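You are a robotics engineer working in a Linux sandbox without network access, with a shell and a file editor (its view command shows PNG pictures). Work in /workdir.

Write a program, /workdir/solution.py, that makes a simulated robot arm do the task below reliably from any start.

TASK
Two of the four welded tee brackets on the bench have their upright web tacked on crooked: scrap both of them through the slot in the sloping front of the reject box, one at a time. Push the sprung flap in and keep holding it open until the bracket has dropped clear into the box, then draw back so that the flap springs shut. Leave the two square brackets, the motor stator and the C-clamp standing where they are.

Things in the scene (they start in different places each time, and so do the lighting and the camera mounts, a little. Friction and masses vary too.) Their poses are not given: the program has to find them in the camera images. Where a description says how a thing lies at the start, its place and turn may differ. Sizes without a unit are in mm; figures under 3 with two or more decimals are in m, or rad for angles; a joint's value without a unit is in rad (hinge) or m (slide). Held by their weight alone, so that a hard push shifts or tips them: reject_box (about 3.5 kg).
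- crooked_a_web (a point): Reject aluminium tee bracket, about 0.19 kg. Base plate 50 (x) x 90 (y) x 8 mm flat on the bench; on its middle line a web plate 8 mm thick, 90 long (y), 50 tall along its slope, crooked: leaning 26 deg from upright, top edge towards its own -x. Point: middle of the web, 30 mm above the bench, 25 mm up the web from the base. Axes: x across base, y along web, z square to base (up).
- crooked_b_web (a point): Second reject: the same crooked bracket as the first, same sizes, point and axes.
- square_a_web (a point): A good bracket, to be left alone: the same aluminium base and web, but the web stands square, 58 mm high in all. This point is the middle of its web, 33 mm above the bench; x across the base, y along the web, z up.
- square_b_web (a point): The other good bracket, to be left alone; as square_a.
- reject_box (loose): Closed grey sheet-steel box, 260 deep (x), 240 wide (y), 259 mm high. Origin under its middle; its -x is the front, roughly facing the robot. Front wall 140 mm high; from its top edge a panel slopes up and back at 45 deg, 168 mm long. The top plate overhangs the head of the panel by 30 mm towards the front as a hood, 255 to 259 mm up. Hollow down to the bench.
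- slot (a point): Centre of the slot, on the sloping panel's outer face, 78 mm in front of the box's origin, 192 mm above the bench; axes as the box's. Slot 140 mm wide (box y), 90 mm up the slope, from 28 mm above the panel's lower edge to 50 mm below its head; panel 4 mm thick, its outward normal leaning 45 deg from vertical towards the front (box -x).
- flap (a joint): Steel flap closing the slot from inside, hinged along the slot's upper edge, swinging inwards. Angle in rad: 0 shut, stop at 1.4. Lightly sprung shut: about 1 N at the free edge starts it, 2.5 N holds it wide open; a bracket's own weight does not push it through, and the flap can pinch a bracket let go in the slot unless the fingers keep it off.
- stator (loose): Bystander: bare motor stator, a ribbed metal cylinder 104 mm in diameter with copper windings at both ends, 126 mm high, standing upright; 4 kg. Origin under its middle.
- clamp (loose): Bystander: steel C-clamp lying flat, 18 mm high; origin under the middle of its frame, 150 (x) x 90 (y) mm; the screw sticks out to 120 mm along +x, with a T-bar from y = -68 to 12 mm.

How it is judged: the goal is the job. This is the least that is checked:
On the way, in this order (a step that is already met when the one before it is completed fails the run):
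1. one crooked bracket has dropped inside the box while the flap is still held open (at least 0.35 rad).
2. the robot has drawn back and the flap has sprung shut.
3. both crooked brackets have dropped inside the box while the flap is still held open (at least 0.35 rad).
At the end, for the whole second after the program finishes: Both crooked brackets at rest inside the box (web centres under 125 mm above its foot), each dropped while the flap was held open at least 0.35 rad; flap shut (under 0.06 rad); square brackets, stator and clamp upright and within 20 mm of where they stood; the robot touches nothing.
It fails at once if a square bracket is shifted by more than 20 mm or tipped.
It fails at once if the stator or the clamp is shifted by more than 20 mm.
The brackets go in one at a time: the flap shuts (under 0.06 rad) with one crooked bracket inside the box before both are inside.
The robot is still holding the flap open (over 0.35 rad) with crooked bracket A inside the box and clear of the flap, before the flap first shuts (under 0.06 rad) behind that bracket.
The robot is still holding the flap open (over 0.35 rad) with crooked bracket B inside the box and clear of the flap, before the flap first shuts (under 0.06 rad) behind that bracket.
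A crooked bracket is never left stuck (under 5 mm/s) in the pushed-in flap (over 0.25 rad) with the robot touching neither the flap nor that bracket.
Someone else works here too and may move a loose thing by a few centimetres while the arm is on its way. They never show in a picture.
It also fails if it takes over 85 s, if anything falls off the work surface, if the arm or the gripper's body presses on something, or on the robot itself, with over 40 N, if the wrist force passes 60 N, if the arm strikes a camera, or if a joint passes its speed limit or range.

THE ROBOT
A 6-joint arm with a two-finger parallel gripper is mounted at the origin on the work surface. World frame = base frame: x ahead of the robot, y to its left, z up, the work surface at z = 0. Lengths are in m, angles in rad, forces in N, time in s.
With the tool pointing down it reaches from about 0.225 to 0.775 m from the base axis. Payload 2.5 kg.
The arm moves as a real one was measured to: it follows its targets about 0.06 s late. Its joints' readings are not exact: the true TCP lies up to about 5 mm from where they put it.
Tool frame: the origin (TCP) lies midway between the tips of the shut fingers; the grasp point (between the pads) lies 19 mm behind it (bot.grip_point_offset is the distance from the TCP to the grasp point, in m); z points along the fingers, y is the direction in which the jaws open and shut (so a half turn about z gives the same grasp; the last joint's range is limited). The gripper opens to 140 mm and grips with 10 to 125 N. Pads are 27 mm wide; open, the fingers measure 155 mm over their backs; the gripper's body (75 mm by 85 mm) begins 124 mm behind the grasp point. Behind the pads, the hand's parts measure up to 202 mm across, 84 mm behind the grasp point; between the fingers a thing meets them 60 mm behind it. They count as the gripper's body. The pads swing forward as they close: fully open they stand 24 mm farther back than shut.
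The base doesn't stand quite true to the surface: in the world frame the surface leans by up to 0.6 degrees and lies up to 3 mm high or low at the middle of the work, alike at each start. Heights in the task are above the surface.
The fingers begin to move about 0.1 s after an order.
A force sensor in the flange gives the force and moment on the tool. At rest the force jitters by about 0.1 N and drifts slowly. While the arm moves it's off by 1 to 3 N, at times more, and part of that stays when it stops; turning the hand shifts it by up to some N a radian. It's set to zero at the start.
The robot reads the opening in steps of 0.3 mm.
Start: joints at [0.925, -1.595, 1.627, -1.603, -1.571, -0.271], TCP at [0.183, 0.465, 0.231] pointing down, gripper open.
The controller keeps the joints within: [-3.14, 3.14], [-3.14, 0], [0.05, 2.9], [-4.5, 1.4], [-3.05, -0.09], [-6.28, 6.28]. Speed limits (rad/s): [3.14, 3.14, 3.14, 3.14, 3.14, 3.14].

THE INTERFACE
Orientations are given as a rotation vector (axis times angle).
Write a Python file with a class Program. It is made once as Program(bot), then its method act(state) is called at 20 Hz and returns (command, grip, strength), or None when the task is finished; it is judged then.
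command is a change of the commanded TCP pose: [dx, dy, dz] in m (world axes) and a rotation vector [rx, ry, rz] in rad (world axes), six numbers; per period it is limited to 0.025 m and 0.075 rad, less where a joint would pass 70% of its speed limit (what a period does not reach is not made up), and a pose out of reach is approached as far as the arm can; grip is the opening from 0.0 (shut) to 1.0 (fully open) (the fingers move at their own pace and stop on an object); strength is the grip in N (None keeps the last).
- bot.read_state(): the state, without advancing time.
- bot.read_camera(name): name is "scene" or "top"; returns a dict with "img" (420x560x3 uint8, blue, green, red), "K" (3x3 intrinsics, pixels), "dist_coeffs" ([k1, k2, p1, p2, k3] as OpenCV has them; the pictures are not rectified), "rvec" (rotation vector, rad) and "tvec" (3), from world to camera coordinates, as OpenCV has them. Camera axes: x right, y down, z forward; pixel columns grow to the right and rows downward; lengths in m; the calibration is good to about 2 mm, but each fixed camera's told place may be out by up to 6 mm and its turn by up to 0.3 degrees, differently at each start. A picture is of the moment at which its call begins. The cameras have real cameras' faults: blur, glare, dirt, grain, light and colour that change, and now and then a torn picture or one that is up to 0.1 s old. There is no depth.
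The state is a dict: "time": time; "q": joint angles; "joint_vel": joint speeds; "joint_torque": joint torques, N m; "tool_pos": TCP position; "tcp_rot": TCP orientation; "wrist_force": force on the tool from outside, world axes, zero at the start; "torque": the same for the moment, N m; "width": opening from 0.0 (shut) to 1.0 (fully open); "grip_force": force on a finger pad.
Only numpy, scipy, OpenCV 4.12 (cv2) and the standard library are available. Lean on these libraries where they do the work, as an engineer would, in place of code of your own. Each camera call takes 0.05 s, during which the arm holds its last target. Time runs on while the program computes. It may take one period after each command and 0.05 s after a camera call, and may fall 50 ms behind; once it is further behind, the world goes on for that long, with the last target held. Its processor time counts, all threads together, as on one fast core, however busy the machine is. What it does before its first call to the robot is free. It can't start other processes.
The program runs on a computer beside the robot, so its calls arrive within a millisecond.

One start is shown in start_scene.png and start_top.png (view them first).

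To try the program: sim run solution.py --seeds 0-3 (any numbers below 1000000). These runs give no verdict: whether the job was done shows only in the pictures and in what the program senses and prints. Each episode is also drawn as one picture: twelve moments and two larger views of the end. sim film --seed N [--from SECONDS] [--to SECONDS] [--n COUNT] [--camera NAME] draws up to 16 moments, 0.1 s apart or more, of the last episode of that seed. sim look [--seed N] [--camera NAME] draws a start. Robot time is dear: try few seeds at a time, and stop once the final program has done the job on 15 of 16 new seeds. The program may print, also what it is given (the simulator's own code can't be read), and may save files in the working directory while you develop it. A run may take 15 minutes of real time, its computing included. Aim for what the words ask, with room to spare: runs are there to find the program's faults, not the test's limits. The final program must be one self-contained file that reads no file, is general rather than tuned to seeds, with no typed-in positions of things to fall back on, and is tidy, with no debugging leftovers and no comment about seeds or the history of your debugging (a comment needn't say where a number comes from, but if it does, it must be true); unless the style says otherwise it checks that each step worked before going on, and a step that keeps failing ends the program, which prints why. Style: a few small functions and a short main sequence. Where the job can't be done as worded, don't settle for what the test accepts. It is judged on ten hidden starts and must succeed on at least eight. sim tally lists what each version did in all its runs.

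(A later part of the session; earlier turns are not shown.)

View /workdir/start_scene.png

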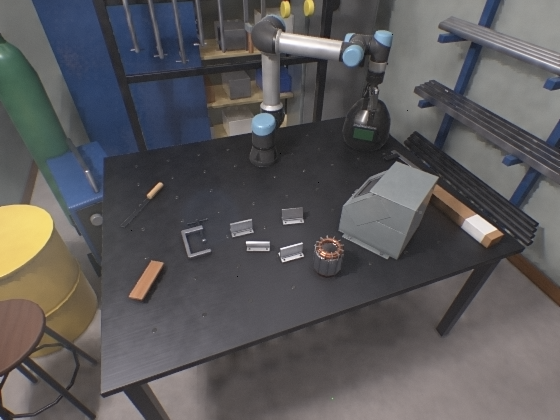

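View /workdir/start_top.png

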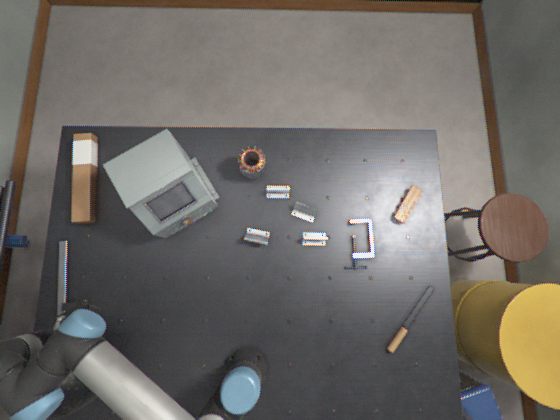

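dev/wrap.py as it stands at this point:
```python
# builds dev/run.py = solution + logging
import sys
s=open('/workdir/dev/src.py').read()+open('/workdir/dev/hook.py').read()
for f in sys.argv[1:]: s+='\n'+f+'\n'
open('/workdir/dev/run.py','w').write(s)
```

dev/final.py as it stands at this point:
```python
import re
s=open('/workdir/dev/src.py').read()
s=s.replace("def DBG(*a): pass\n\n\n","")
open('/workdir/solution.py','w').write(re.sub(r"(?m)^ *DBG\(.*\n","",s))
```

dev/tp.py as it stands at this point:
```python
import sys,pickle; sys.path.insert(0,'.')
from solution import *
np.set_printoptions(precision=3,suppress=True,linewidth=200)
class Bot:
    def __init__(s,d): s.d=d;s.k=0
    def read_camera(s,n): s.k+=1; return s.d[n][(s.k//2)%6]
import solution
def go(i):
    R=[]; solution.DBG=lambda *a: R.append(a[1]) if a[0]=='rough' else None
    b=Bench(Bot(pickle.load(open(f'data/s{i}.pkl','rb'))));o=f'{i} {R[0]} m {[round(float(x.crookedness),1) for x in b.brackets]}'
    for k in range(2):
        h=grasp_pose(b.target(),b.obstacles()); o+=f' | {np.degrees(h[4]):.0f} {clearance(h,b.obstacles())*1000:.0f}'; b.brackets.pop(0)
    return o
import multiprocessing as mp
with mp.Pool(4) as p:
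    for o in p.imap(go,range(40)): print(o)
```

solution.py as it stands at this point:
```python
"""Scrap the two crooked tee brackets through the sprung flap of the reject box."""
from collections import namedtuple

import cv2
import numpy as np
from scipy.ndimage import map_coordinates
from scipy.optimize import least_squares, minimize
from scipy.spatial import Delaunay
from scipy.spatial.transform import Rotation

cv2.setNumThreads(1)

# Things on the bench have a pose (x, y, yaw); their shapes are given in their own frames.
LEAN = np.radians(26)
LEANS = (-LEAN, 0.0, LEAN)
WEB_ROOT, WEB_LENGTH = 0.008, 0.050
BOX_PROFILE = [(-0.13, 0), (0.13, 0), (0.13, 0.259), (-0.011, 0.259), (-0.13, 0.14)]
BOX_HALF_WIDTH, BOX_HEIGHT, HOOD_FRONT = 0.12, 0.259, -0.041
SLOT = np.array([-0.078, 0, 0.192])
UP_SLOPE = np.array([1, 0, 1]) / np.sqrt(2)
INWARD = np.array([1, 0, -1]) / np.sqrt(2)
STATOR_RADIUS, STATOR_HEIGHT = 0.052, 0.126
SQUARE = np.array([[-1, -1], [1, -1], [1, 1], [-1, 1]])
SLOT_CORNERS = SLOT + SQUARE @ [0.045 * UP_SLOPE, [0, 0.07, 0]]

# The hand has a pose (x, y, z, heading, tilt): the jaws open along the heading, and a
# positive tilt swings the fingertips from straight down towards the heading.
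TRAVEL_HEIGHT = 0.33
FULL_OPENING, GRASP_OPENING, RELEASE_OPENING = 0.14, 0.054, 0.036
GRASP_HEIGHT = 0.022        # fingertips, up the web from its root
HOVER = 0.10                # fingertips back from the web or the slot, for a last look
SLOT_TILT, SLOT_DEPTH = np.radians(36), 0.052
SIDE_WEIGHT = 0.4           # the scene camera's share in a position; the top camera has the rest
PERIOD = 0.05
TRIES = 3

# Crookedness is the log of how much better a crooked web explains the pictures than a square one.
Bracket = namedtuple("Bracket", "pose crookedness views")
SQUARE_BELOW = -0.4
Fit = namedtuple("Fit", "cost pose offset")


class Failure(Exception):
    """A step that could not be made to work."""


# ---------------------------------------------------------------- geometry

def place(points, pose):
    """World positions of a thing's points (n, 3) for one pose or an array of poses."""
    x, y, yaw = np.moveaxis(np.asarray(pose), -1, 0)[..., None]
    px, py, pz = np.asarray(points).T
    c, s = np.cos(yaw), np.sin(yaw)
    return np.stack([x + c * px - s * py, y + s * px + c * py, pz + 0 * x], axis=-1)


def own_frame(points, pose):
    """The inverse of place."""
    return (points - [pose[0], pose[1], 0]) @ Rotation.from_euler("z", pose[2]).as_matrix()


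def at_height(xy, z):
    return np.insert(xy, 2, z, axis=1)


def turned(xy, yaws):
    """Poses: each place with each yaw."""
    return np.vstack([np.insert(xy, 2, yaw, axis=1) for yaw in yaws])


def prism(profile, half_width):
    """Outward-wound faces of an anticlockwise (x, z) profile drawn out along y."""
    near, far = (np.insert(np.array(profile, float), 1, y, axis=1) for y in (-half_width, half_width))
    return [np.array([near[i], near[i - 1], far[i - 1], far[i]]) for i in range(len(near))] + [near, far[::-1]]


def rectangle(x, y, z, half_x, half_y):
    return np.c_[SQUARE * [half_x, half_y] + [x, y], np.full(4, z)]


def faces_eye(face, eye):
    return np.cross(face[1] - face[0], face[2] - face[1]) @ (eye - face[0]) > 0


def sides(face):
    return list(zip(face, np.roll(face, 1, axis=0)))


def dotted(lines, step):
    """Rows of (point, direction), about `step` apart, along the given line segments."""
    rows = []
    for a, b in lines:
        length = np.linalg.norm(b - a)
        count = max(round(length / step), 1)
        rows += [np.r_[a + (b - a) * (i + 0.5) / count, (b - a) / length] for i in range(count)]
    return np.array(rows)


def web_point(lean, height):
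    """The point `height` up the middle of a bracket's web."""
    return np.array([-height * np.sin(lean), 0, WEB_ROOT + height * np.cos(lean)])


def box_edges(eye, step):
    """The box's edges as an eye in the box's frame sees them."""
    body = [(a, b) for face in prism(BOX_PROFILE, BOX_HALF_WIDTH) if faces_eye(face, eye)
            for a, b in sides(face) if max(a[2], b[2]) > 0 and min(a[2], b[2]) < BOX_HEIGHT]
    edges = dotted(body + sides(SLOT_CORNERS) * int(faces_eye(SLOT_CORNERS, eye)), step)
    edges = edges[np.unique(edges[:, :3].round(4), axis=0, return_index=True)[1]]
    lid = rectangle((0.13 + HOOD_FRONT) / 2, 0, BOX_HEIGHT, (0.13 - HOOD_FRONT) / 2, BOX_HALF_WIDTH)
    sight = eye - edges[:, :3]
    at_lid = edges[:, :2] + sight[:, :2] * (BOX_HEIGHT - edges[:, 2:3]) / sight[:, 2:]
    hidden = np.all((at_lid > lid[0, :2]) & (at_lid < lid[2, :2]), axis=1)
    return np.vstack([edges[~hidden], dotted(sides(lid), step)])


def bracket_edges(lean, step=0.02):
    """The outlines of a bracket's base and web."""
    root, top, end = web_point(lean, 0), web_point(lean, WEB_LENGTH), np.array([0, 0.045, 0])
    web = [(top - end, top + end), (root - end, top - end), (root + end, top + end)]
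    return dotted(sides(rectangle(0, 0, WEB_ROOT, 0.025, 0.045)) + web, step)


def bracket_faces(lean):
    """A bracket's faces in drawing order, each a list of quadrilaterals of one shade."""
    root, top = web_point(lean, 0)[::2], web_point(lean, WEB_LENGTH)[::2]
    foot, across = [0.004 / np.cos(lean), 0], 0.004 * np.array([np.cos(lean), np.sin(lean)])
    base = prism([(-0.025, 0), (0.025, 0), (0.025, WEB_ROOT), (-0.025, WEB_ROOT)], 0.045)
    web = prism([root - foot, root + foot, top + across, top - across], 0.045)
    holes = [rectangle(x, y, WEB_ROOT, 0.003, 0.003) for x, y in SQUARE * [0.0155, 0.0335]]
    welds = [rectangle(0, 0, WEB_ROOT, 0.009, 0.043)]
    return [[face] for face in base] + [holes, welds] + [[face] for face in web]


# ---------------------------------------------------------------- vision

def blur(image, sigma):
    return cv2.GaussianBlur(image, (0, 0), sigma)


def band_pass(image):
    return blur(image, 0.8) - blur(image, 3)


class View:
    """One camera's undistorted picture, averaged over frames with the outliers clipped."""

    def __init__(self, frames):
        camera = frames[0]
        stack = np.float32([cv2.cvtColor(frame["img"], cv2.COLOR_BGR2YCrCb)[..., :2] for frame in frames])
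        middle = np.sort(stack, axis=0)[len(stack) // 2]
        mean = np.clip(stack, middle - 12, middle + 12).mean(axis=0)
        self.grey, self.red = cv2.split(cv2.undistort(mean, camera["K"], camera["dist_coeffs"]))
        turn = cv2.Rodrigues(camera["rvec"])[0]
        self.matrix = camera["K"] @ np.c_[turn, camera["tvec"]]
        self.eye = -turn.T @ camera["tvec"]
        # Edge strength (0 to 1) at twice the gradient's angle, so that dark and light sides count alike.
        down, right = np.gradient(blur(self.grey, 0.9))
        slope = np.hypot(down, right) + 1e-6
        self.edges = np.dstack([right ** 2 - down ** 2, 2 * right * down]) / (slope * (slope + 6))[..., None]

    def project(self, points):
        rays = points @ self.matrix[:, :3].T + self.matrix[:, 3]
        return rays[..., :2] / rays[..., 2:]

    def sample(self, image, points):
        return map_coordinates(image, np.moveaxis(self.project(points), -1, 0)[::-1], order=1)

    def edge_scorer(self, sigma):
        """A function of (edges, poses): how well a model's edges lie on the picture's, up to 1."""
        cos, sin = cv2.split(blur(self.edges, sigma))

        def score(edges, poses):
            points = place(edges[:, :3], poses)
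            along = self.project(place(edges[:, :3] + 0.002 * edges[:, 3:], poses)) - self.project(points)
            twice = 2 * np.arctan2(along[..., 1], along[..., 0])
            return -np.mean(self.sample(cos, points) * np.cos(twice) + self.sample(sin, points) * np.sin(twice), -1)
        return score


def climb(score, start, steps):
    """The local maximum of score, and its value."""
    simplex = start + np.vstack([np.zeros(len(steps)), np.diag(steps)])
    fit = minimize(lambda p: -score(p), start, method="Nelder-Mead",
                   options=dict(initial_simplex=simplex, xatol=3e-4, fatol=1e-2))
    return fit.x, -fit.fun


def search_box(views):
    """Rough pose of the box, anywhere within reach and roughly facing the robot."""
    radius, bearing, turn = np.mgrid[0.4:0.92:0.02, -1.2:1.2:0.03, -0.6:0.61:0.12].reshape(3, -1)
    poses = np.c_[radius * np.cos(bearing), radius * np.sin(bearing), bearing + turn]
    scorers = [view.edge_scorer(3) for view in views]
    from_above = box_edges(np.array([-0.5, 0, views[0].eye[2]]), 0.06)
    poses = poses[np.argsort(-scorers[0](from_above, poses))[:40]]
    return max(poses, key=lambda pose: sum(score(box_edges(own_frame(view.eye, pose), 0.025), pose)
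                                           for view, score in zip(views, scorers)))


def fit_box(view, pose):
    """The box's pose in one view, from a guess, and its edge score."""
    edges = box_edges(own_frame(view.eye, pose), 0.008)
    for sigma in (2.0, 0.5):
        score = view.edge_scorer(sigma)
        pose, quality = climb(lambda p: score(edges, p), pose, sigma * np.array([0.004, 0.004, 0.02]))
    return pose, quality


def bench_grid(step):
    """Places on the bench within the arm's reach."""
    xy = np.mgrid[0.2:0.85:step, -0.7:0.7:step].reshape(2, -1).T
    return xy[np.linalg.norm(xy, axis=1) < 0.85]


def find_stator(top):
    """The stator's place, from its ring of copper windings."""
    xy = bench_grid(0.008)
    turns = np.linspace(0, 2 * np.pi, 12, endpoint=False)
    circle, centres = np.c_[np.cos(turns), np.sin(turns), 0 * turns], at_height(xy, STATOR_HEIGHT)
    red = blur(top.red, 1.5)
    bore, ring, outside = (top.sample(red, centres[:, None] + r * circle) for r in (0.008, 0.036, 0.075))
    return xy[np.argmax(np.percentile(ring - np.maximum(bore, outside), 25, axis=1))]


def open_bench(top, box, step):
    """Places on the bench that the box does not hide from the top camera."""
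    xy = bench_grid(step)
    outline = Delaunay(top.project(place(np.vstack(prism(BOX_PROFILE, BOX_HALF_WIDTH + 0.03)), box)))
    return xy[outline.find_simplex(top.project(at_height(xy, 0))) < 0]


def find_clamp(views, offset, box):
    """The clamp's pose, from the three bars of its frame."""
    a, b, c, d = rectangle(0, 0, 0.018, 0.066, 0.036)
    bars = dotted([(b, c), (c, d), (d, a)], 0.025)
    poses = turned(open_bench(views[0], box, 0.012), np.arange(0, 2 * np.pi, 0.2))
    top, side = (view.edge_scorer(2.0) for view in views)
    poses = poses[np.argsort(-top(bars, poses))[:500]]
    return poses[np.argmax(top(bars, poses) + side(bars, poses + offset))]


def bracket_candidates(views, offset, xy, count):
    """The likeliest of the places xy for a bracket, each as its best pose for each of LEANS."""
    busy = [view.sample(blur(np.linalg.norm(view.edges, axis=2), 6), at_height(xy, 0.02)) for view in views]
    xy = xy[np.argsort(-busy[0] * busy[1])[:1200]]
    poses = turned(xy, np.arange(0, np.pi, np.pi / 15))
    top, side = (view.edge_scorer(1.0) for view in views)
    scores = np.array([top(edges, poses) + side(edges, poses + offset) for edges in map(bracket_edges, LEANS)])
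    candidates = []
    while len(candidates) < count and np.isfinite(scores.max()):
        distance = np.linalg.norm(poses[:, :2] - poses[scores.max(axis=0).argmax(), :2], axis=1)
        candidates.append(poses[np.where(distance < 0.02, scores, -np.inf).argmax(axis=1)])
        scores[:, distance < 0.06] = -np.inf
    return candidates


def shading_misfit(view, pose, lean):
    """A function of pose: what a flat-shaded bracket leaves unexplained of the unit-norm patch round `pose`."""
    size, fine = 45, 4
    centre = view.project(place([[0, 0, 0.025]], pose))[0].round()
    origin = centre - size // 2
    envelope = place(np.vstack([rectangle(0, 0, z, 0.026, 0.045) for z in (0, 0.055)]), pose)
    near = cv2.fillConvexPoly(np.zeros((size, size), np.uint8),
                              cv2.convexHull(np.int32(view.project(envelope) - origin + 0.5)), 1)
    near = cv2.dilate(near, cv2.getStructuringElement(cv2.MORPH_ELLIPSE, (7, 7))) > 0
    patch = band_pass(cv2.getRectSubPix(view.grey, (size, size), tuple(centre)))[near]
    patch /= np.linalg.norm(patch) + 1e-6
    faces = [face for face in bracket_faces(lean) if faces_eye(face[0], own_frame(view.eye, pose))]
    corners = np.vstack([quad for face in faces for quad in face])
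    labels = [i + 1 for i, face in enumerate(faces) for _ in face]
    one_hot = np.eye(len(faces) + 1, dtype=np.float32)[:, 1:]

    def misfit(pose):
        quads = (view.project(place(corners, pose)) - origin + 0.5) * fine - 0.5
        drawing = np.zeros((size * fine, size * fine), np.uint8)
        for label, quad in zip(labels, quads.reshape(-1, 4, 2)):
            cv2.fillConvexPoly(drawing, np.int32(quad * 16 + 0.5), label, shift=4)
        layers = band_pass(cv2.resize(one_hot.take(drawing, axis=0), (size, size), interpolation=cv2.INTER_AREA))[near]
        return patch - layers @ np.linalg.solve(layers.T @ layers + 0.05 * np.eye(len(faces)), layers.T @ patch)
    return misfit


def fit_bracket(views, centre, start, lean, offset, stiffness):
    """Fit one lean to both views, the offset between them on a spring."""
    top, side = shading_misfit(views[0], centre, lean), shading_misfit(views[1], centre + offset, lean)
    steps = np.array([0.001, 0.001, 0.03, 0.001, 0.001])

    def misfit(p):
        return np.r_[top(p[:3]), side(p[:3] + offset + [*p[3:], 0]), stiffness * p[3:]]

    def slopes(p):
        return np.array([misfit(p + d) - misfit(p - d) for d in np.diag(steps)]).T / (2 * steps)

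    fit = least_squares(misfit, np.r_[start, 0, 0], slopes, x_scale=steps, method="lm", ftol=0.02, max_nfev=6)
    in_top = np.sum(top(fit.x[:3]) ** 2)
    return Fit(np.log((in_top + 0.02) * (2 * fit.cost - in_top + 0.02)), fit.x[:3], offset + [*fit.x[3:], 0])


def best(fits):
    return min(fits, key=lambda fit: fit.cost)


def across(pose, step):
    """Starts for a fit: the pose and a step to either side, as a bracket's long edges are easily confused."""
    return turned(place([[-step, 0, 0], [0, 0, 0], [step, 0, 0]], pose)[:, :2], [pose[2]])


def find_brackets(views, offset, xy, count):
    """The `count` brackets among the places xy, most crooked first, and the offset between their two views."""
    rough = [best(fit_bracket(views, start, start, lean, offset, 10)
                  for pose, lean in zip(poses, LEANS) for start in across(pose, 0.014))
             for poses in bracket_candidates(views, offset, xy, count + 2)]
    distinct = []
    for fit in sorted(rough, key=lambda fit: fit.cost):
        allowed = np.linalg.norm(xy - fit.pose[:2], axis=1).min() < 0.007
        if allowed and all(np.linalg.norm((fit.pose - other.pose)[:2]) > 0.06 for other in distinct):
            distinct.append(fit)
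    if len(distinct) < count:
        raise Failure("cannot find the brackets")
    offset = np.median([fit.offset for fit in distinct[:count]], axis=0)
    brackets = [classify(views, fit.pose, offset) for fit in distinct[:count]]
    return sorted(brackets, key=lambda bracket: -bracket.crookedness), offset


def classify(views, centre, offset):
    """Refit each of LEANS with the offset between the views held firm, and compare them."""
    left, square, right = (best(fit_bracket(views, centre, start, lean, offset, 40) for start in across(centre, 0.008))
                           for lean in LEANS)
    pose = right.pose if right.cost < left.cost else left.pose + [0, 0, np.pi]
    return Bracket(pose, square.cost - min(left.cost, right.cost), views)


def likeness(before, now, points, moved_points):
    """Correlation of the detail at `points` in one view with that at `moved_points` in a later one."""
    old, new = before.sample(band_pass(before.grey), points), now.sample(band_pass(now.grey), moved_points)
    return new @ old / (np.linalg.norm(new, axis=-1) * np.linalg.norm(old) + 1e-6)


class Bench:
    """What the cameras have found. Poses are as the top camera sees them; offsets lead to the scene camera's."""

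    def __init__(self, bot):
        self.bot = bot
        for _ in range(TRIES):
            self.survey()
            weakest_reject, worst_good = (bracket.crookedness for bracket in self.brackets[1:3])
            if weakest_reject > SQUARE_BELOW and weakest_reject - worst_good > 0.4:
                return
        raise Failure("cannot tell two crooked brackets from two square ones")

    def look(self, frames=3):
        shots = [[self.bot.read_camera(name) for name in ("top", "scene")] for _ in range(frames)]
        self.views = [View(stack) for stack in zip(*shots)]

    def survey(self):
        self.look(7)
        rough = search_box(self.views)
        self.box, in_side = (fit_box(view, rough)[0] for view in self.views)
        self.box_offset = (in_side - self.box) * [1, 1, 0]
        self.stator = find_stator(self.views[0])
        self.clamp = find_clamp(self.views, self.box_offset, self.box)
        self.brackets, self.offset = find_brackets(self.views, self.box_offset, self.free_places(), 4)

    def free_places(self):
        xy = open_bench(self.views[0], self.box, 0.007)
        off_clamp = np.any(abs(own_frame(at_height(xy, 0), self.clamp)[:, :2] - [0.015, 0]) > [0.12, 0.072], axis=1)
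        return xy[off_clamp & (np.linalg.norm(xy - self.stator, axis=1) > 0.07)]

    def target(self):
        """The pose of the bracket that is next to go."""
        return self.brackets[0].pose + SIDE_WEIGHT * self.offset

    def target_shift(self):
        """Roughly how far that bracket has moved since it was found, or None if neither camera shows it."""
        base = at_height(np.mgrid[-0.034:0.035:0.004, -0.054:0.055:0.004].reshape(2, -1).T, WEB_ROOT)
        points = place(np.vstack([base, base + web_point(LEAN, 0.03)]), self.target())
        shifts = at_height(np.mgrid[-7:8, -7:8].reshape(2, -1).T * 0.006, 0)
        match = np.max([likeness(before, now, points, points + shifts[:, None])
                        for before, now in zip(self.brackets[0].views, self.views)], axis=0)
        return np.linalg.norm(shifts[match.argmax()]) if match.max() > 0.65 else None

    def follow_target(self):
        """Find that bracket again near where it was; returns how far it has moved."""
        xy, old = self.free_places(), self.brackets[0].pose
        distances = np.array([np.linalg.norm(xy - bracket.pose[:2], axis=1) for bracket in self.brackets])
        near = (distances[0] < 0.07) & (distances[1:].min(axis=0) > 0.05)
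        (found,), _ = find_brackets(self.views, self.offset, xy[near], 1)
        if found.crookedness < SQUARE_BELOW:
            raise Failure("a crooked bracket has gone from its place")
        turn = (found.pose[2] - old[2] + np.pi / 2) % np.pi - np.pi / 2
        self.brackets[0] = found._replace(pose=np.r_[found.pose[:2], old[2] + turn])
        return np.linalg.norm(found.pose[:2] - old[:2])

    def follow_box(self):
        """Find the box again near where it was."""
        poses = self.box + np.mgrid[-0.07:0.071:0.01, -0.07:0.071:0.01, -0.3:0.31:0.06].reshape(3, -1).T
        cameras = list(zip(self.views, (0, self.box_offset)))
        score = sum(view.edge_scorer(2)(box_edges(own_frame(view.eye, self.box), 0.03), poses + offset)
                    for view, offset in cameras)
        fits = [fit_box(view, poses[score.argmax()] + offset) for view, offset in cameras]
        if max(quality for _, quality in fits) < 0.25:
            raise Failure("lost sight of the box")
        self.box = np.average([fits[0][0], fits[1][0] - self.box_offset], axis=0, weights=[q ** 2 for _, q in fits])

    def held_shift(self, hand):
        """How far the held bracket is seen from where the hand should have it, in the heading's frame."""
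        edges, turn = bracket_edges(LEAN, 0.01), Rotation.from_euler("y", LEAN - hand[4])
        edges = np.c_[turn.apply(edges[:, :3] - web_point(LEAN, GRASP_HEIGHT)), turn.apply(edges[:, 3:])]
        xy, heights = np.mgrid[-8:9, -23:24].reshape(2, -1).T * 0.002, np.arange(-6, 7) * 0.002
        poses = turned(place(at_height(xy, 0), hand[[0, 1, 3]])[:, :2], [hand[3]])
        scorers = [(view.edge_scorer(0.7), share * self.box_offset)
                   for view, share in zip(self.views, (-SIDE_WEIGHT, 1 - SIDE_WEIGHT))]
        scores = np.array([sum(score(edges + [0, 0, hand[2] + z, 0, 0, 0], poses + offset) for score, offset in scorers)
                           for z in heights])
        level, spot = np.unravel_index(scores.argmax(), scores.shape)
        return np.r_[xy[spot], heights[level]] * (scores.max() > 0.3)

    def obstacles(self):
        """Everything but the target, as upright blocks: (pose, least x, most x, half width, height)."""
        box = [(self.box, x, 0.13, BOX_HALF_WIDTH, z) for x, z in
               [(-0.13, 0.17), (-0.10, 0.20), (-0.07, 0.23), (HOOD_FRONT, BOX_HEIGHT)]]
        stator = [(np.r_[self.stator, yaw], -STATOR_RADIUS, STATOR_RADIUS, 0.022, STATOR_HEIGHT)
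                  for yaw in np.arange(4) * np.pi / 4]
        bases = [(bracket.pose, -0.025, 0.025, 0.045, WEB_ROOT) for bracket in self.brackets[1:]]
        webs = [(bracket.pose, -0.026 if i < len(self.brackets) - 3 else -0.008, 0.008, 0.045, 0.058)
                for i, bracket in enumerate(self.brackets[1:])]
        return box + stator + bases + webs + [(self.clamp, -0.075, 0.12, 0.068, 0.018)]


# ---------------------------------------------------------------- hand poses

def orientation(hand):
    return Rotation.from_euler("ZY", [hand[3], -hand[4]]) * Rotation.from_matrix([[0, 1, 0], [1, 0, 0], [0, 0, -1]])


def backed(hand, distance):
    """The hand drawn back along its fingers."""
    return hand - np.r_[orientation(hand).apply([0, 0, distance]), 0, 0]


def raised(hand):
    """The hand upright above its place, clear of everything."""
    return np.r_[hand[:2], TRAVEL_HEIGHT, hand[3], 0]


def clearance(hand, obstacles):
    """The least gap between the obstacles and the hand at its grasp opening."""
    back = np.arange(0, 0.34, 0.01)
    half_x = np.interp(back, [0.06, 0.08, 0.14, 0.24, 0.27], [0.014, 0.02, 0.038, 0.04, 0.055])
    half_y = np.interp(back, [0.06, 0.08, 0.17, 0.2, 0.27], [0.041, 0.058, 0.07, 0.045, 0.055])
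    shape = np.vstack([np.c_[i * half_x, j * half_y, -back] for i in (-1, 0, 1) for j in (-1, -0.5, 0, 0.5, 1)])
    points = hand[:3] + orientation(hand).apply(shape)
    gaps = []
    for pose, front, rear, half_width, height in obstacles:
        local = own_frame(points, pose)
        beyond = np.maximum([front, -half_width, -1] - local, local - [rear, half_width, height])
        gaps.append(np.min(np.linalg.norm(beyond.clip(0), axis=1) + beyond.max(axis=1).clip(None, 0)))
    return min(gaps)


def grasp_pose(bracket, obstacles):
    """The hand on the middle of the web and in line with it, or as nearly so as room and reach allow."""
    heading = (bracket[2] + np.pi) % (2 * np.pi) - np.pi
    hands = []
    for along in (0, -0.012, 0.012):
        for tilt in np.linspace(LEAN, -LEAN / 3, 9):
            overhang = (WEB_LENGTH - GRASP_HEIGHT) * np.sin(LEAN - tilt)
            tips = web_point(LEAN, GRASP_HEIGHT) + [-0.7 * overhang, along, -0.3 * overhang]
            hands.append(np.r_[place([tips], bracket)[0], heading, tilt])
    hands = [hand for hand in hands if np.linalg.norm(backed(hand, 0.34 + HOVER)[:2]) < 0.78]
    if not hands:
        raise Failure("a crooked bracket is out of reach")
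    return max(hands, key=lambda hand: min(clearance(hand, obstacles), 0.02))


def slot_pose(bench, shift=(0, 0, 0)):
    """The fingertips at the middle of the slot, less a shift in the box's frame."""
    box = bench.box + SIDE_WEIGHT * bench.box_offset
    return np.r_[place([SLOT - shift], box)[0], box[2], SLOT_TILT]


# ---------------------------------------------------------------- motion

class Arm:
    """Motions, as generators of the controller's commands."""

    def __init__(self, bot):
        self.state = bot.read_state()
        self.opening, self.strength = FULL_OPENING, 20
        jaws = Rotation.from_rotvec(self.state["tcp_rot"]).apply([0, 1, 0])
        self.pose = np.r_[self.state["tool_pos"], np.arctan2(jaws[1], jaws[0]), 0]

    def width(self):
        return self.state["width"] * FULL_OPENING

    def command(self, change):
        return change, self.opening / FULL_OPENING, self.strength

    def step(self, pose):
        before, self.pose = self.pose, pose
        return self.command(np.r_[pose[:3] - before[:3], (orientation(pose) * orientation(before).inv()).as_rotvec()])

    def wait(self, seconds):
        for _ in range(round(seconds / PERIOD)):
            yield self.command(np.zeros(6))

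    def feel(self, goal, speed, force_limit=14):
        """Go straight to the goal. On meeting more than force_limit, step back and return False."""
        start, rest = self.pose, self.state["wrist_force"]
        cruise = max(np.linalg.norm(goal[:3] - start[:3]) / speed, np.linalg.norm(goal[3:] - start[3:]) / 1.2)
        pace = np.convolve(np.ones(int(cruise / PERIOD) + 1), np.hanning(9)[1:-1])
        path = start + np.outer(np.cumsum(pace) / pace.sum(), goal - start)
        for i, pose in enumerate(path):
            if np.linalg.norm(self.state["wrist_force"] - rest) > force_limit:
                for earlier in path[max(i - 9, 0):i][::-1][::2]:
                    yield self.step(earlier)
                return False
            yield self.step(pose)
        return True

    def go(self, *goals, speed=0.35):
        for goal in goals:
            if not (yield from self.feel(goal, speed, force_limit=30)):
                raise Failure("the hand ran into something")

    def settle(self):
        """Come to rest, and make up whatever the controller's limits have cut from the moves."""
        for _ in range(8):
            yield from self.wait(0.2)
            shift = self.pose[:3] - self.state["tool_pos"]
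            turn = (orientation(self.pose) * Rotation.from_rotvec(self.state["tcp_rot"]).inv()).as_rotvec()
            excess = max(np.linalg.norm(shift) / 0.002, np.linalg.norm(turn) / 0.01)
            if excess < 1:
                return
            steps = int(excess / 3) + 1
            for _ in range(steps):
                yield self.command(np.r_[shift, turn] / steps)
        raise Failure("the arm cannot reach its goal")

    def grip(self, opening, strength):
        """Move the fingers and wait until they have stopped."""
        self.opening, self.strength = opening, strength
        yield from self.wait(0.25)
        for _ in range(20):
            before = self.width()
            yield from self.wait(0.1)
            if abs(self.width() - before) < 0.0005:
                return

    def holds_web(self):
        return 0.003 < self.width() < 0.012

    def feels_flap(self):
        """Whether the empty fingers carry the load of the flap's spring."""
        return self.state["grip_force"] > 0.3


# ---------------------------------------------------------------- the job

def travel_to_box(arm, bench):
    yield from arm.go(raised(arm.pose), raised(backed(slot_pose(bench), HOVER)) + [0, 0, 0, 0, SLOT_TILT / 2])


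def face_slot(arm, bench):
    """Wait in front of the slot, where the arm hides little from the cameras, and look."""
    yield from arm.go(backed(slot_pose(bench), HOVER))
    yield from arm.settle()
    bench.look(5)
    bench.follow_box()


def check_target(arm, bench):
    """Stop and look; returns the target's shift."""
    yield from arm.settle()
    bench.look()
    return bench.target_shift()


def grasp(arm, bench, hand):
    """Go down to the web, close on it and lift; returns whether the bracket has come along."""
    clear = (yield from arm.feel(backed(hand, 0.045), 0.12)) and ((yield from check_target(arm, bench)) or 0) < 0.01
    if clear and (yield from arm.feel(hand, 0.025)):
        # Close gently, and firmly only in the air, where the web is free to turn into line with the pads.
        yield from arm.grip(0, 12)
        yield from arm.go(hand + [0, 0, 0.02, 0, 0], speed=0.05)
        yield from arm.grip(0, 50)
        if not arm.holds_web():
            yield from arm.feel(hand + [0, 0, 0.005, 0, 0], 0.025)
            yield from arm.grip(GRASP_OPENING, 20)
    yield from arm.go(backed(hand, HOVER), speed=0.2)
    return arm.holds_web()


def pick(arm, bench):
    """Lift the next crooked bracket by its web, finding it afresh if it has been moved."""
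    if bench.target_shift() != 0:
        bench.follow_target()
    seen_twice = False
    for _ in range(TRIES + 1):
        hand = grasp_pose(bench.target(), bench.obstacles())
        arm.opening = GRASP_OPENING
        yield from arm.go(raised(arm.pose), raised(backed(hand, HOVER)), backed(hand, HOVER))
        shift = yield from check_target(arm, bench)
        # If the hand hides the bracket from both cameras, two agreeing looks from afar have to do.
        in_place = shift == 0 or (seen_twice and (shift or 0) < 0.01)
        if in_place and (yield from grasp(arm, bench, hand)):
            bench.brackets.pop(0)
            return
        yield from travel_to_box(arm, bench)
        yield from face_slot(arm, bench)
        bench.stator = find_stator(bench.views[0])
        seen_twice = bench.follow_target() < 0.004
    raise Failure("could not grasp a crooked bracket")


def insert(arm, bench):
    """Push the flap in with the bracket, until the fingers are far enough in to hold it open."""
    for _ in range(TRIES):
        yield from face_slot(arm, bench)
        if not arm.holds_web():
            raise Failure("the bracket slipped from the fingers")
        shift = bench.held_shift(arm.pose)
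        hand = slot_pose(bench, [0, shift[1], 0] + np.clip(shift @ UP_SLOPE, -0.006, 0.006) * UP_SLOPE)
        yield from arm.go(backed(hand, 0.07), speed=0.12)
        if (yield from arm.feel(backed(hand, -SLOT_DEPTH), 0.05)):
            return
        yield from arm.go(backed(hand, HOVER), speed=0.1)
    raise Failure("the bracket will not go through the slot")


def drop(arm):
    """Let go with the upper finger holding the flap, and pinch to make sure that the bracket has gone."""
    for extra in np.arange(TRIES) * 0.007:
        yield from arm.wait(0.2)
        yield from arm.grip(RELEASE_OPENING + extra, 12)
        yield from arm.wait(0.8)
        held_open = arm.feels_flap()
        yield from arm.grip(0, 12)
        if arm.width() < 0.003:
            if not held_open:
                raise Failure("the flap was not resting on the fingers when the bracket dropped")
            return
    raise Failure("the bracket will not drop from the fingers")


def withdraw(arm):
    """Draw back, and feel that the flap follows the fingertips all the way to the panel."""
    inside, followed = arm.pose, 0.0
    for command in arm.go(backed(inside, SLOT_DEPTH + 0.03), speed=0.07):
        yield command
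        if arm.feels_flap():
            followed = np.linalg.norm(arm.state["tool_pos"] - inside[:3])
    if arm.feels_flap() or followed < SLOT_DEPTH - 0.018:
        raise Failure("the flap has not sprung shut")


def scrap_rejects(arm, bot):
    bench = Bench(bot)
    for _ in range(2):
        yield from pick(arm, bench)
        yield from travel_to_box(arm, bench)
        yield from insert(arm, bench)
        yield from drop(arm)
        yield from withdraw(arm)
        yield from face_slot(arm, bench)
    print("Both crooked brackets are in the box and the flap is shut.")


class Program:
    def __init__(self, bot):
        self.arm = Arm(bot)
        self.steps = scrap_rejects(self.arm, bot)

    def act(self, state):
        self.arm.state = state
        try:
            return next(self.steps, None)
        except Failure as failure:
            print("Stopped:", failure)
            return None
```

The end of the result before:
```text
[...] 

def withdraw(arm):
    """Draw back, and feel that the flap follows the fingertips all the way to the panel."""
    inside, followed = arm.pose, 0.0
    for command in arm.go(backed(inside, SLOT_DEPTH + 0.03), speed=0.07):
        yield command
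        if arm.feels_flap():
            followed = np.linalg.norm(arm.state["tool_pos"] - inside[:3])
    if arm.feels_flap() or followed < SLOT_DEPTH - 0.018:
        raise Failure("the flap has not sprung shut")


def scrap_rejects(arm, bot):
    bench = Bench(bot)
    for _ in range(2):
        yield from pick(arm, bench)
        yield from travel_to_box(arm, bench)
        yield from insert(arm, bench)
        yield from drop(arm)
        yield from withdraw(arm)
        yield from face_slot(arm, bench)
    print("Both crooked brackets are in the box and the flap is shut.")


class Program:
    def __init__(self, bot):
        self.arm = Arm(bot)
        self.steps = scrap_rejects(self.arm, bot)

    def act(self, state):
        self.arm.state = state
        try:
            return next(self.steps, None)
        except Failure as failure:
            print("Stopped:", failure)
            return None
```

```bash
cd /workdir; cat > dev/v4.py <<'E'
import sys,pickle,glob; sys.path.insert(0,'.')
from solution import *
L,S,E=pickle.load(open(sorted(glob.glob('data/run*.pkl'))[-3],'rb'))
ims=[]
for t in (2,28.8,35.1,43):
  for n in ('top','scene'):
    v=View([s[2] for s in S if s[1]==n and s[0]<t][-3:]);c=v.project(np.array([.59,-.32,0.02])).round()
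    ims.append(cv2.resize(cv2.getRectSubPix(v.grey,(81,81),tuple(c)),None,fx=5.,fy=5.,interpolation=2).clip(0,255).astype('u1'))
cv2.imwrite('pics/m.png',np.vstack([np.hstack(ims[::2]),np.hstack(ims[1::2])]))
E
python3 dev/v4.py
```

View /workdir/pics/m.png

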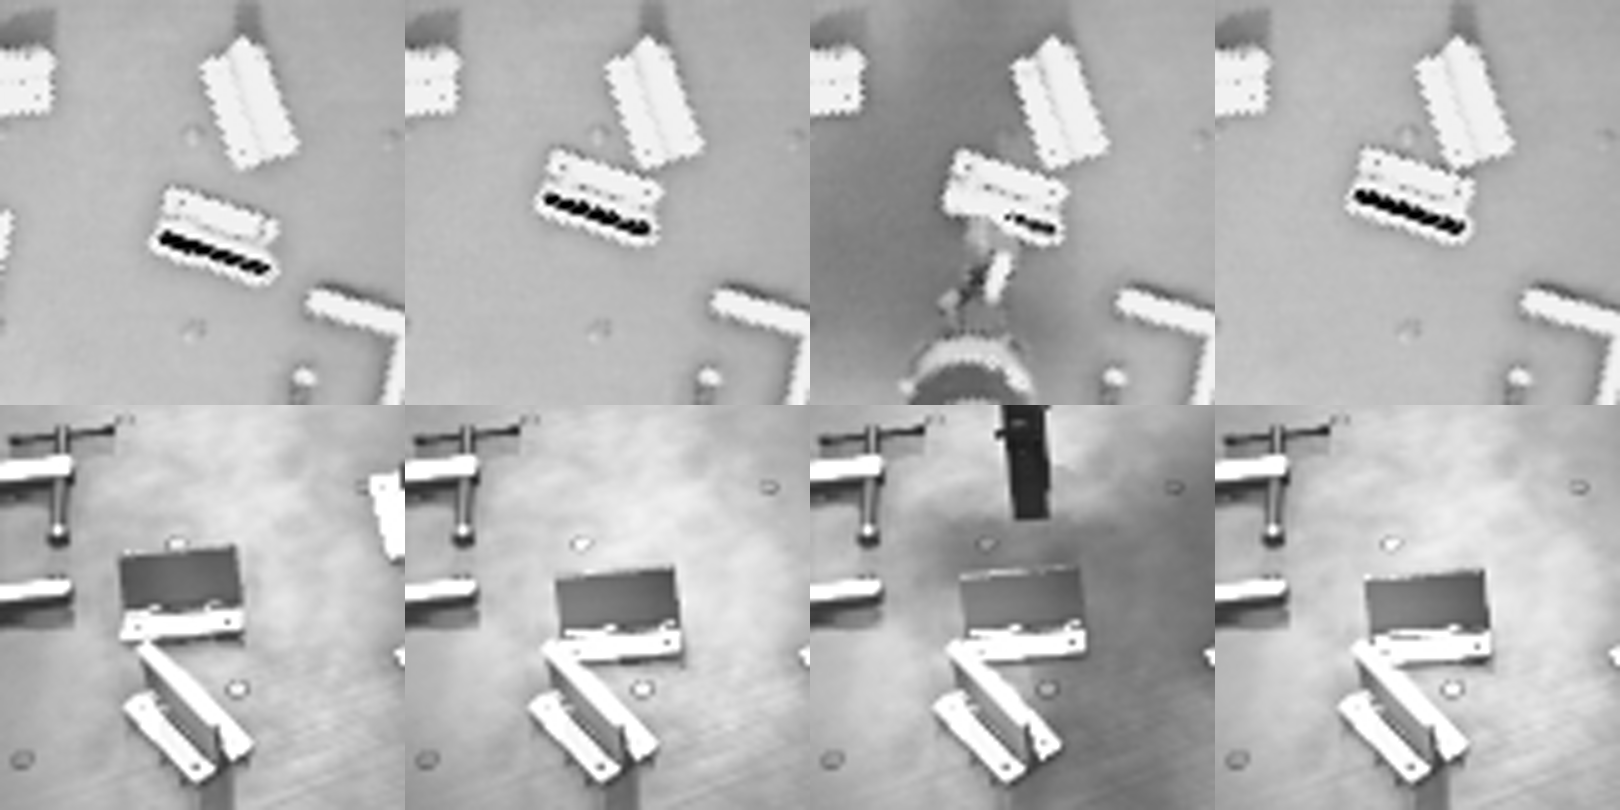

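```bash
cd /workdir; python3 - <<'E'
s=open('dev/src.py').read()
def cut(a,b,new=''):
    global s
    i=s.index(a); j=s.index(b,i); s=s[:i]+new+s[j:]
def rep(a,b):
    global s
    assert a in s,a
    s=s.replace(a,b)
rep('class View:','''def mend_highlights(grey):
    """Fill in the black cores that the cameras give to the brightest reflections."""
    filled = cv2.morphologyEx(grey, cv2.MORPH_CLOSE, np.ones((7, 7), np.uint8))
    cores = cv2.dilate(np.uint8((grey < 20) & (filled > 220)), np.ones((5, 5), np.uint8))
    return np.where(cores, filled, grey)


class View:''')
rep('''        self.grey, self.red = cv2.split(cv2.undistort(mean, camera["K"], camera["dist_coeffs"]))
''','''        grey, self.red = cv2.split(cv2.undistort(mean, camera["K"], camera["dist_coeffs"]))
        self.grey = mend_highlights(grey)
''')
cut('def likeness','def DBG','''def track(bracket, views, guess):
    """Where a bracket now is, near the guess, by its look when it was found; None if no view shows it."""
    base = at_height(np.mgrid[-0.034:0.035:0.005, -0.054:0.055:0.005].reshape(2, -1).T, WEB_ROOT)
    points = np.vstack([base, base + web_point(LEAN, 0.03)])
    patterns = [view.sample(band_pass(view.grey), place(points, bracket.pose)) for view in bracket.views]
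    details = [band_pass(view.grey) for view in views]

    def likeness(poses):
        """Correlation in the better of the views, as the arm may hide the bracket in the other."""
        patches = [view.sample(detail, place(points, poses)) for view, detail in zip(views, details)]
        return np.max([patch @ pattern / (np.linalg.norm(patch, axis=-1) * np.linalg.norm(pattern) + 1e-6)
                       for patch, pattern in zip(patches, patterns)], axis=0)

    poses = guess + np.mgrid[-9:10, -9:10, -1:2].reshape(3, -1).T * [0.006, 0.006, 0.2]
    pose, match = climb(likeness, poses[likeness(poses).argmax()], [0.003, 0.003, 0.05])
    DBG('track', match, pose - guess)
    return pose if match > 0.75 else None


''')
rep('''self.free_places(), 4)
''','''self.free_places(), 4)
        self.target = self.brackets[0].pose
''')
cut('    def target(self)','    def follow_box','''    def track_target(self):
        """Follow the bracket that is next to go; returns how far it has moved, or None if it is not seen."""
        pose = track(self.brackets[0], self.views, self.target)
        if pose is None:
            return None
        moved = np.linalg.norm((pose - self.target) * [1, 1, 0.03])
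        if moved < 0.006:
            return 0
        self.target = pose
        return moved

    def find_target(self):
        """With the arm out of the way: follow that bracket, or failing that search for it nearby."""
        self.stator = find_stator(self.views[0])
        if self.track_target() is not None:
            return
        xy = self.free_places()
        near = np.linalg.norm(xy - self.target[:2], axis=1) < 0.07
        for other in self.brackets[1:]:
            near &= np.linalg.norm(xy - other.pose[:2], axis=1) > 0.05
        (found,), _ = find_brackets(self.views, self.offset, xy[near], 1)
        DBG('refit', found.pose - self.target, found.crookedness)
        if found.crookedness < SQUARE_BELOW:
            raise Failure("a crooked bracket has gone from its place")
        self.brackets[0], self.target = found, found.pose

    def target_taken(self):
        self.brackets.pop(0)
        self.target = self.brackets[0].pose

''')
rep('''def grasp_pose(bracket, obstacles):
    """The hand on the middle of the web and in line with it, or as nearly so as room and reach allow."""
''','''def grasp_pose(bench):
    """The hand on the middle of the target's web and in line with it, or as nearly so as room and reach allow."""
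    bracket, obstacles = bench.target + SIDE_WEIGHT * bench.offset, bench.obstacles()
''')
rep("heading = (bracket[2] + np.pi) % (2 * np.pi) - np.pi","heading = bracket[2]")
rep("    return Bracket(pose, square.cost","    pose[2] = (pose[2] + np.pi) % (2 * np.pi) - np.pi\n    return Bracket(pose, square.cost")
cut('def check_target','def insert','''def check_target(arm, bench):
    """Stop and look; returns how far the target has moved, or None if it is hidden."""
    yield from arm.settle()
    bench.look()
    return bench.track_target()


def grasp(arm, hand):
    """Go down over the web, close on it and lift; returns whether the bracket has come along."""
    if not (yield from arm.feel(hand, 0.025)):
        return False
    # Close gently, and firmly only in the air, where the web is free to turn into line with the pads.
    yield from arm.grip(0, 12)
    yield from arm.go(hand + [0, 0, 0.02, 0, 0], speed=0.05)
    yield from arm.grip(0, 50)
    DBG('grasped', arm.width())
    if arm.holds_web():
        return True
    yield from arm.feel(hand + [0, 0, 0.005, 0, 0], 0.025)
    yield from arm.grip(GRASP_OPENING, 20)
    return False


def approach(arm, bench, trust):
    """Come to just above the target, following it if it is moved. Returns the grasp pose, or None if unsure."""
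    yield from arm.go(raised(arm.pose), raised(backed(grasp_pose(bench), HOVER)))
    for _ in range(TRIES):
        hand = grasp_pose(bench)
        DBG('grasp', hand, clearance(hand, bench.obstacles()))
        yield from arm.go(backed(hand, HOVER))
        moved = yield from check_target(arm, bench)
        if moved is None and not trust:
            return None
        if moved:
            continue
        if not (yield from arm.feel(backed(hand, 0.045), 0.12)):
            return None
        if not (yield from check_target(arm, bench)):
            return hand
        yield from arm.go(backed(hand, HOVER))
    return None


def pick(arm, bench):
    """Lift the next crooked bracket by its web."""
    arm.opening = GRASP_OPENING
    for attempt in range(TRIES):
        bench.find_target()
        # If the hand hides the bracket from both cameras, a second look from afar has to do.
        hand = yield from approach(arm, bench, trust=attempt > 0)
        taken = hand is not None and (yield from grasp(arm, hand))
        if hand is not None:
            yield from arm.go(backed(hand, HOVER), speed=0.2)
        yield from travel_to_box(arm, bench)
        if taken:
            bench.target_taken()
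            return
        yield from face_slot(arm, bench)
    raise Failure("could not grasp a crooked bracket")


''')
rep('''        yield from pick(arm, bench)
        yield from travel_to_box(arm, bench)
''','''        yield from pick(arm, bench)
''')
rep('"""Lift the next crooked bracket by its web."""','"""Lift the next crooked bracket by its web and bring it to the box."""')
rep('''        webs = [(bracket.pose, -0.026 if i < len(self.brackets) - 3 else -0.008, 0.008, 0.045, 0.058)
                for i, bracket in enumerate(self.brackets[1:])]
''','''        webs = [(bracket.pose, -0.026, 0.008, 0.045, 0.058) for bracket in self.brackets[1:-2]]
        webs += [(bracket.pose, -0.008, 0.008, 0.045, 0.058) for bracket in self.brackets[-2:]]
''')
rep('''    """What the cameras have found. Poses are as the top camera sees them; offsets lead to the scene camera's."""''','''    """What the cameras have found. Poses are as the top camera sees them; offsets lead to the scene camera's.

    `brackets` are those still on the bench, the two square ones last; `target` is the first one's present pose.
    """''')
rep("# Crookedness is the log of how much better a crooked web explains the pictures than a square one.\n","# A bracket's pose has its web leaning to its own -x, if at all. Crookedness is the log of how much\n# better a crooked web than a square one explains the views in which the bracket was found.\n")
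open('dev/src.py','w').write(s)
E
python3 dev/final.py; sed -i 's/from solution import/sys.path.insert(0,"dev");from src import/; s/import solution/import src as solution/; s/h=grasp_pose(b.target(),b.obstacles())/h=grasp_pose(b)/; s/b.brackets.pop(0)/b.target_taken()/' dev/tp.py; OMP_NUM_THREADS=1 python3 dev/tp.py | cut -c1-110; python3 dev/wrap.py; for s in 18 2-3; do sim run dev/run.py --seeds $s | grep -vE " box \[| rough|pinch|drawn" | sed 's/ F \[.*//; s/array//g'; done
```

```text
0 [-4.46 -4.33 -4.17 -3.88 -1.63 -0.45] m [1.3, 0.4, -1.7, -2.2] | 26 49 | 26 92
1 [-4.8  -4.04 -3.9  -3.02 -0.75 -0.73] m [2.2, 1.9, -0.6, -2.4] | -4 21 | 26 58
2 [-4.79 -4.38 -4.29 -3.52 -1.57] m [1.8, 1.2, -1.3, -1.9] | 26 74 | 26 57
3 [-5.12 -4.15 -4.   -3.36 -1.49 -0.77] m [2.8, 1.2, -1.6, -1.9] | 26 41 | 26 55
4 [-4.63 -4.16 -3.97 -3.94 -0.85 -0.53] m [2.6, 2.4, -1.2, -2.5] | 13 25 | 4 20
5 [-4.45 -4.18 -4.03 -3.52 -1.05] m [2.3, 2.2, -1.8, -2.3] | 9 70 | 22 32
6 [-4.75 -4.38 -4.18 -4.15 -1.08 -0.53] m [1.8, 1.5, -1.8, -1.8] | 26 31 | 26 85
7 [-4.34 -3.44 -3.11 -2.88 -1.56 -1.07] m [1.1, 1.0, -1.0, -1.9] | 26 20 | 26 35
8 [-5.24 -4.   -3.97 -3.59 -0.53] m [3.2, 1.8, -1.9, -2.2] | 22 21 | 26 20
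9 [-4.75 -4.43 -4.22 -4.2  -1.64 -1.44] m [2.7, 1.7, -1.4, -1.9] | 22 21 | 26 33
10 [-4.47 -4.02 -3.95 -2.92 -1.79 -0.58] m [0.5, 0.2, -1.5, -2.5] | 26 81 | 26 89
11 [-4.35 -4.19 -4.06 -3.89] m [1.7, 0.3, -1.6, -2.1] | -9 11 | 26 101
12 [-4.93 -3.92 -3.8  -3.38 -1.48] m [2.6, 2.3, -0.6, -1.7] | 26 39 | 22 89
13 [-5.51 -5.33 -5.05 -4.03 -1.68 -1.19] m [2.6, 2.6, -1.5, -2.2] | 26 23 | 26 74
14 [-4.98 -3.89 -3.75 -2.26 -1.6  -0.53] m [1.6, 1.2, -1.9, -2.6] | 26 54 | 26 50
15 [-5.07 -5.04 -3.88 -3.47 -1.11] m [1.9, 1.4, -1.5, -2.5] | 9 78 | 17 76
16 [-4.6  -3.89 -3.27 -3.26 -1.63 -0.95] m [2.3, 0.9, -1.4, -1.5] | 0 27 | 26 26
17 [-4.79 -4.28 -4.15 -3.94 -1.59 -1.17] m [2.0, 1.2, -2.1, -2.4] | 26 98 | 26 52
18 [-5.32 -4.66 -4.51 -4.39 -1.61] m [2.6, 2.2, -2.1, -2.6] | 26 54 | -9 18
19 [-3.67 -3.43 -3.29 -2.5  -1.16] m [1.3, 0.2, -1.0, -1.5] | 26 52 | 26 37
20 [-4.11 -3.46 -2.97 -2.7  -1.9 ] m [1.9, 1.6, -0.6, -1.5] | 26 32 | 26 54
21 [-4.4  -4.06 -3.42 -3.29 -1.67 -0.57] m [2.1, 1.1, -1.3, -1.4] | 26 53 | 26 76
22 [-4.04 -4.04 -3.72 -3.64 -1.66 -0.93] m [1.6, 1.5, -0.9, -2.1] | -9 8 | 26 23
23 [-4.71 -4.26 -3.61 -3.5  -0.88 -0.86] m [2.5, 1.4, -1.0, -1.1] | 26 58 | 26 26
24 [-4.94 -4.79 -3.7  -3.64 -0.9 ] m [2.3, 2.3, -1.1, -1.8] | 26 70 | 26 30
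25 [-4.84 -3.82 -3.75 -3.42 -1.4 ] m [2.1, 1.4, -0.5, -2.4] | -9 19 | 26 39
26 [-4.75 -4.6  -4.48 -4.44 -1.65 -1.54] m [2.5, 2.3, -0.7, -1.2] | 26 50 | 26 69
27 [-4.29 -3.87 -3.67 -3.24 -1.85 -1.05] m [2.0, 1.3, -1.4, -1.7] | 26 62 | 26 52
28 [-5.23 -4.97 -4.95 -4.83 -1.72] m [3.4, 3.0, -1.7, -1.8] | -9 12 | 9 103
29 [-5.81 -4.55 -3.92 -3.84 -1.94 -0.88] m [3.3, 1.4, -1.5, -2.2] | 26 33 | 26 41
30 [-5.51 -5.36 -4.09 -3.59 -1.82 -0.71] m [3.1, 2.9, -2.0, -2.2] | 22 24 | 26 69
31 [-4.58 -3.95 -3.68 -2.94 -1.53 -0.95] m [1.9, 1.2, -1.2, -1.4] | 26 26 | 0 9
32 [-4.83 -4.66 -4.64 -3.7  -0.83 -0.48] m [2.3, 2.1, -1.7, -2.6] | 26 70 | 26 24
33 [-5.33 -3.98 -3.91 -3.3  -0.31] m [2.1, 1.4, -1.3, -3.6] | 26 44 | 26 37
34 [-5.11 -4.61 -4.39 -3.91 -1.77 -1.04] m [2.2, 1.7, -2.0, -2.7] | 26 59 | 26 42
35 [-5.03 -4.82 -4.42 -4.09 -1.8  -0.82] m [1.2, 1.2, -2.2, -2.9] | 26 77 | 26 112
36 [-4.14 -3.66 -3.62 -3.34 -0.74] m [1.6, 1.4, -0.9, -1.7] | 26 35 | 26 45
37 [-5.34 -4.56 -4.41 -4.39 -1.78 -0.37] m [3.1, 2.2, -1.1, -1.7] | 26 32 | 26 79
38 [-4.39 -4.32 -3.92 -3.35 -1.58 -1.07] m [2.7, 2.3, -1.3, -2.0] | 26 41 | 26 93
39 [-4.83 -4.11 -3.83 -3.24 -1.63 -0.64] m [1.8, 1.8, -1.3, -1.6] | 26 82 | 26 66
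seed 18: ran (53.76 s, 7.81 s of it while the program computed)
  peaks (forces smoothed over 0.04 s; joint_speed as a share of its limit): {'wrist_N': 9.61, 'joint_speed': 0.58}; upsets: ['crooked_a was moved 35 mm at 14.8 s']
  printed:
    6.71 survey [(([ 0.538, -0.135, -1.757]), 1.28), (([ 0.565, -0.332, -0.31 ]), 0.18), (([ 0.671, -0.357,  1.89 ]), -1.0), (([ 0.688, -0.152,  0.097]), -1.52)] [0.584 0.231 0.447] [ 0.007  0.001 -0.   ] [0.01 0.   0.  ]
    6.82 track 1.0000001192092896 [0. 0. 0.]
    9.62 grasp [ 0.544 -0.126  0.028 -1.757  0.454] 0.05196076918078207
    11.23 track 0.9984188079833984 [ 0. -0.  0.]
    12.69 track 0.8773199319839478 [ 0.001 -0.    -0.019]
    16.39 grasped 0.005754
    21.88 held [0.004 0.    0.   ] 0.41
    28.52 followed 0.05074001197317204
    30.01 track 0.9133222103118896 [ 0.029  0.017 -0.009]
    32.62 grasp [ 0.589 -0.312  0.028 -0.318  0.454] 0.02685322549203987
    34.27 track 0.8148046731948853 [-0.     0.    -0.012]
    35.79 track 0.689985454082489 [ 0.001  0.    -0.017]
    39.49 grasped 0.005754
    44.40 held [ 0.006 -0.008 -0.002] 0.44
    51.05 followed 0.0507354778969709
    Both crooked brackets are in the box and the flap is shut.
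1 run
seed 2: ran (58.41 s, 10.11 s of it while the program computed)
  peaks (forces smoothed over 0.04 s; joint_speed as a share of its limit): {'wrist_N': 7.59, 'joint_speed': 0.6}; upsets: ['crooked_a was moved 19 mm at 12.0 s']
  printed:
    8.10 survey [(([ 0.631, -0.109, -3.07 ]), 2.58), (([ 0.548, -0.252,  1.639]), 2.39), (([ 0.495, -0.036, -1.035]), -1.27), (([ 0.591, -0.37 ,  0.707]), -2.52)] [0.641 0.32  0.437] [-0.01   0.003  0.   ] [-0.006  0.004  0.   ]
    8.25 track 1.0000001192092896 [0. 0. 0.]
    11.40 grasp [ 0.643 -0.107  0.026 -3.07   0.227] 0.025337430291856543
    13.01 track 0.9698760509490967 [ 0.017 -0.009  0.004]
    13.01 grasp [ 0.66  -0.116  0.026 -3.066  0.227] 0.020230123118344732
    14.12 track 0.852402925491333 [ 0.    -0.001  0.01 ]
    15.53 track 0.7682799100875854 [-0.    -0.002  0.02 ]
    19.18 grasped 0.0060279999999999995
    25.75 held [ 0.006  0.016 -0.002] 0.73
    32.40 followed 0.05071407595638891
    34.04 track 0.9999222755432129 [0. 0. 0.]
    36.80 grasp [ 0.547 -0.268  0.025  1.639  0.076] 0.020390953304617487
    38.41 track 0.9993517994880676 [0. 0. 0.]
    40.10 track 0.9823393821716309 [ 0.     0.    -0.003]
    43.80 grasped 0.005754
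    48.91 held [ 0.008  0.014 -0.002] 0.75
    55.56 followed 0.05072039345767734
    Both crooked brackets are in the box and the flap is shut.
seed 3: ran (50.75 s, 5.75 s of it while the program computed)
  peaks (forces smoothed over 0.04 s; joint_speed as a share of its limit): {'wrist_N': 5.71, 'joint_speed': 0.59}; upsets: ['crooked_a was moved 25 mm at 8.0 s']
  printed:
    4.22 survey [(([ 0.528, -0.018,  2.265]), 2.84), (([ 0.522, -0.208, -0.534]), 1.15), (([ 0.651, -0.183, -1.023]), -1.58), (([ 0.629, -0.297,  1.664]), -1.93)] [0.611 0.21  0.641] [ 0.001  0.    -0.   ] [0.003 0.002 0.   ]
    4.38 track 1.0 [0. 0. 0.]
    7.53 grasp [ 0.536 -0.025  0.028  2.265  0.454] 0.041145035142972
    9.22 track 0.9783462882041931 [-0.     0.001 -0.004]
    10.78 track 0.8408488035202026 [-0.     0.001 -0.01 ]
    14.43 grasped 0.005754
    19.43 held [ 0.004  0.004 -0.004] 0.87
    26.07 followed 0.047341822183258137
    27.70 track 0.9656288027763367 [-0.013  0.021  0.005]
    29.85 grasp [ 0.502 -0.181  0.028 -0.529  0.454] 0.06853297995610587
    31.58 track 0.964122474193573 [ 0.     0.001 -0.005]
    33.05 track 0.9617427587509155 [ 0.001  0.001 -0.007]
    36.75 grasped 0.005754
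    41.44 held [ 0.004 -0.002 -0.004] 0.87
    48.09 followed 0.047353039052820844
    Both crooked brackets are in the box and the flap is shut.
2 run
```

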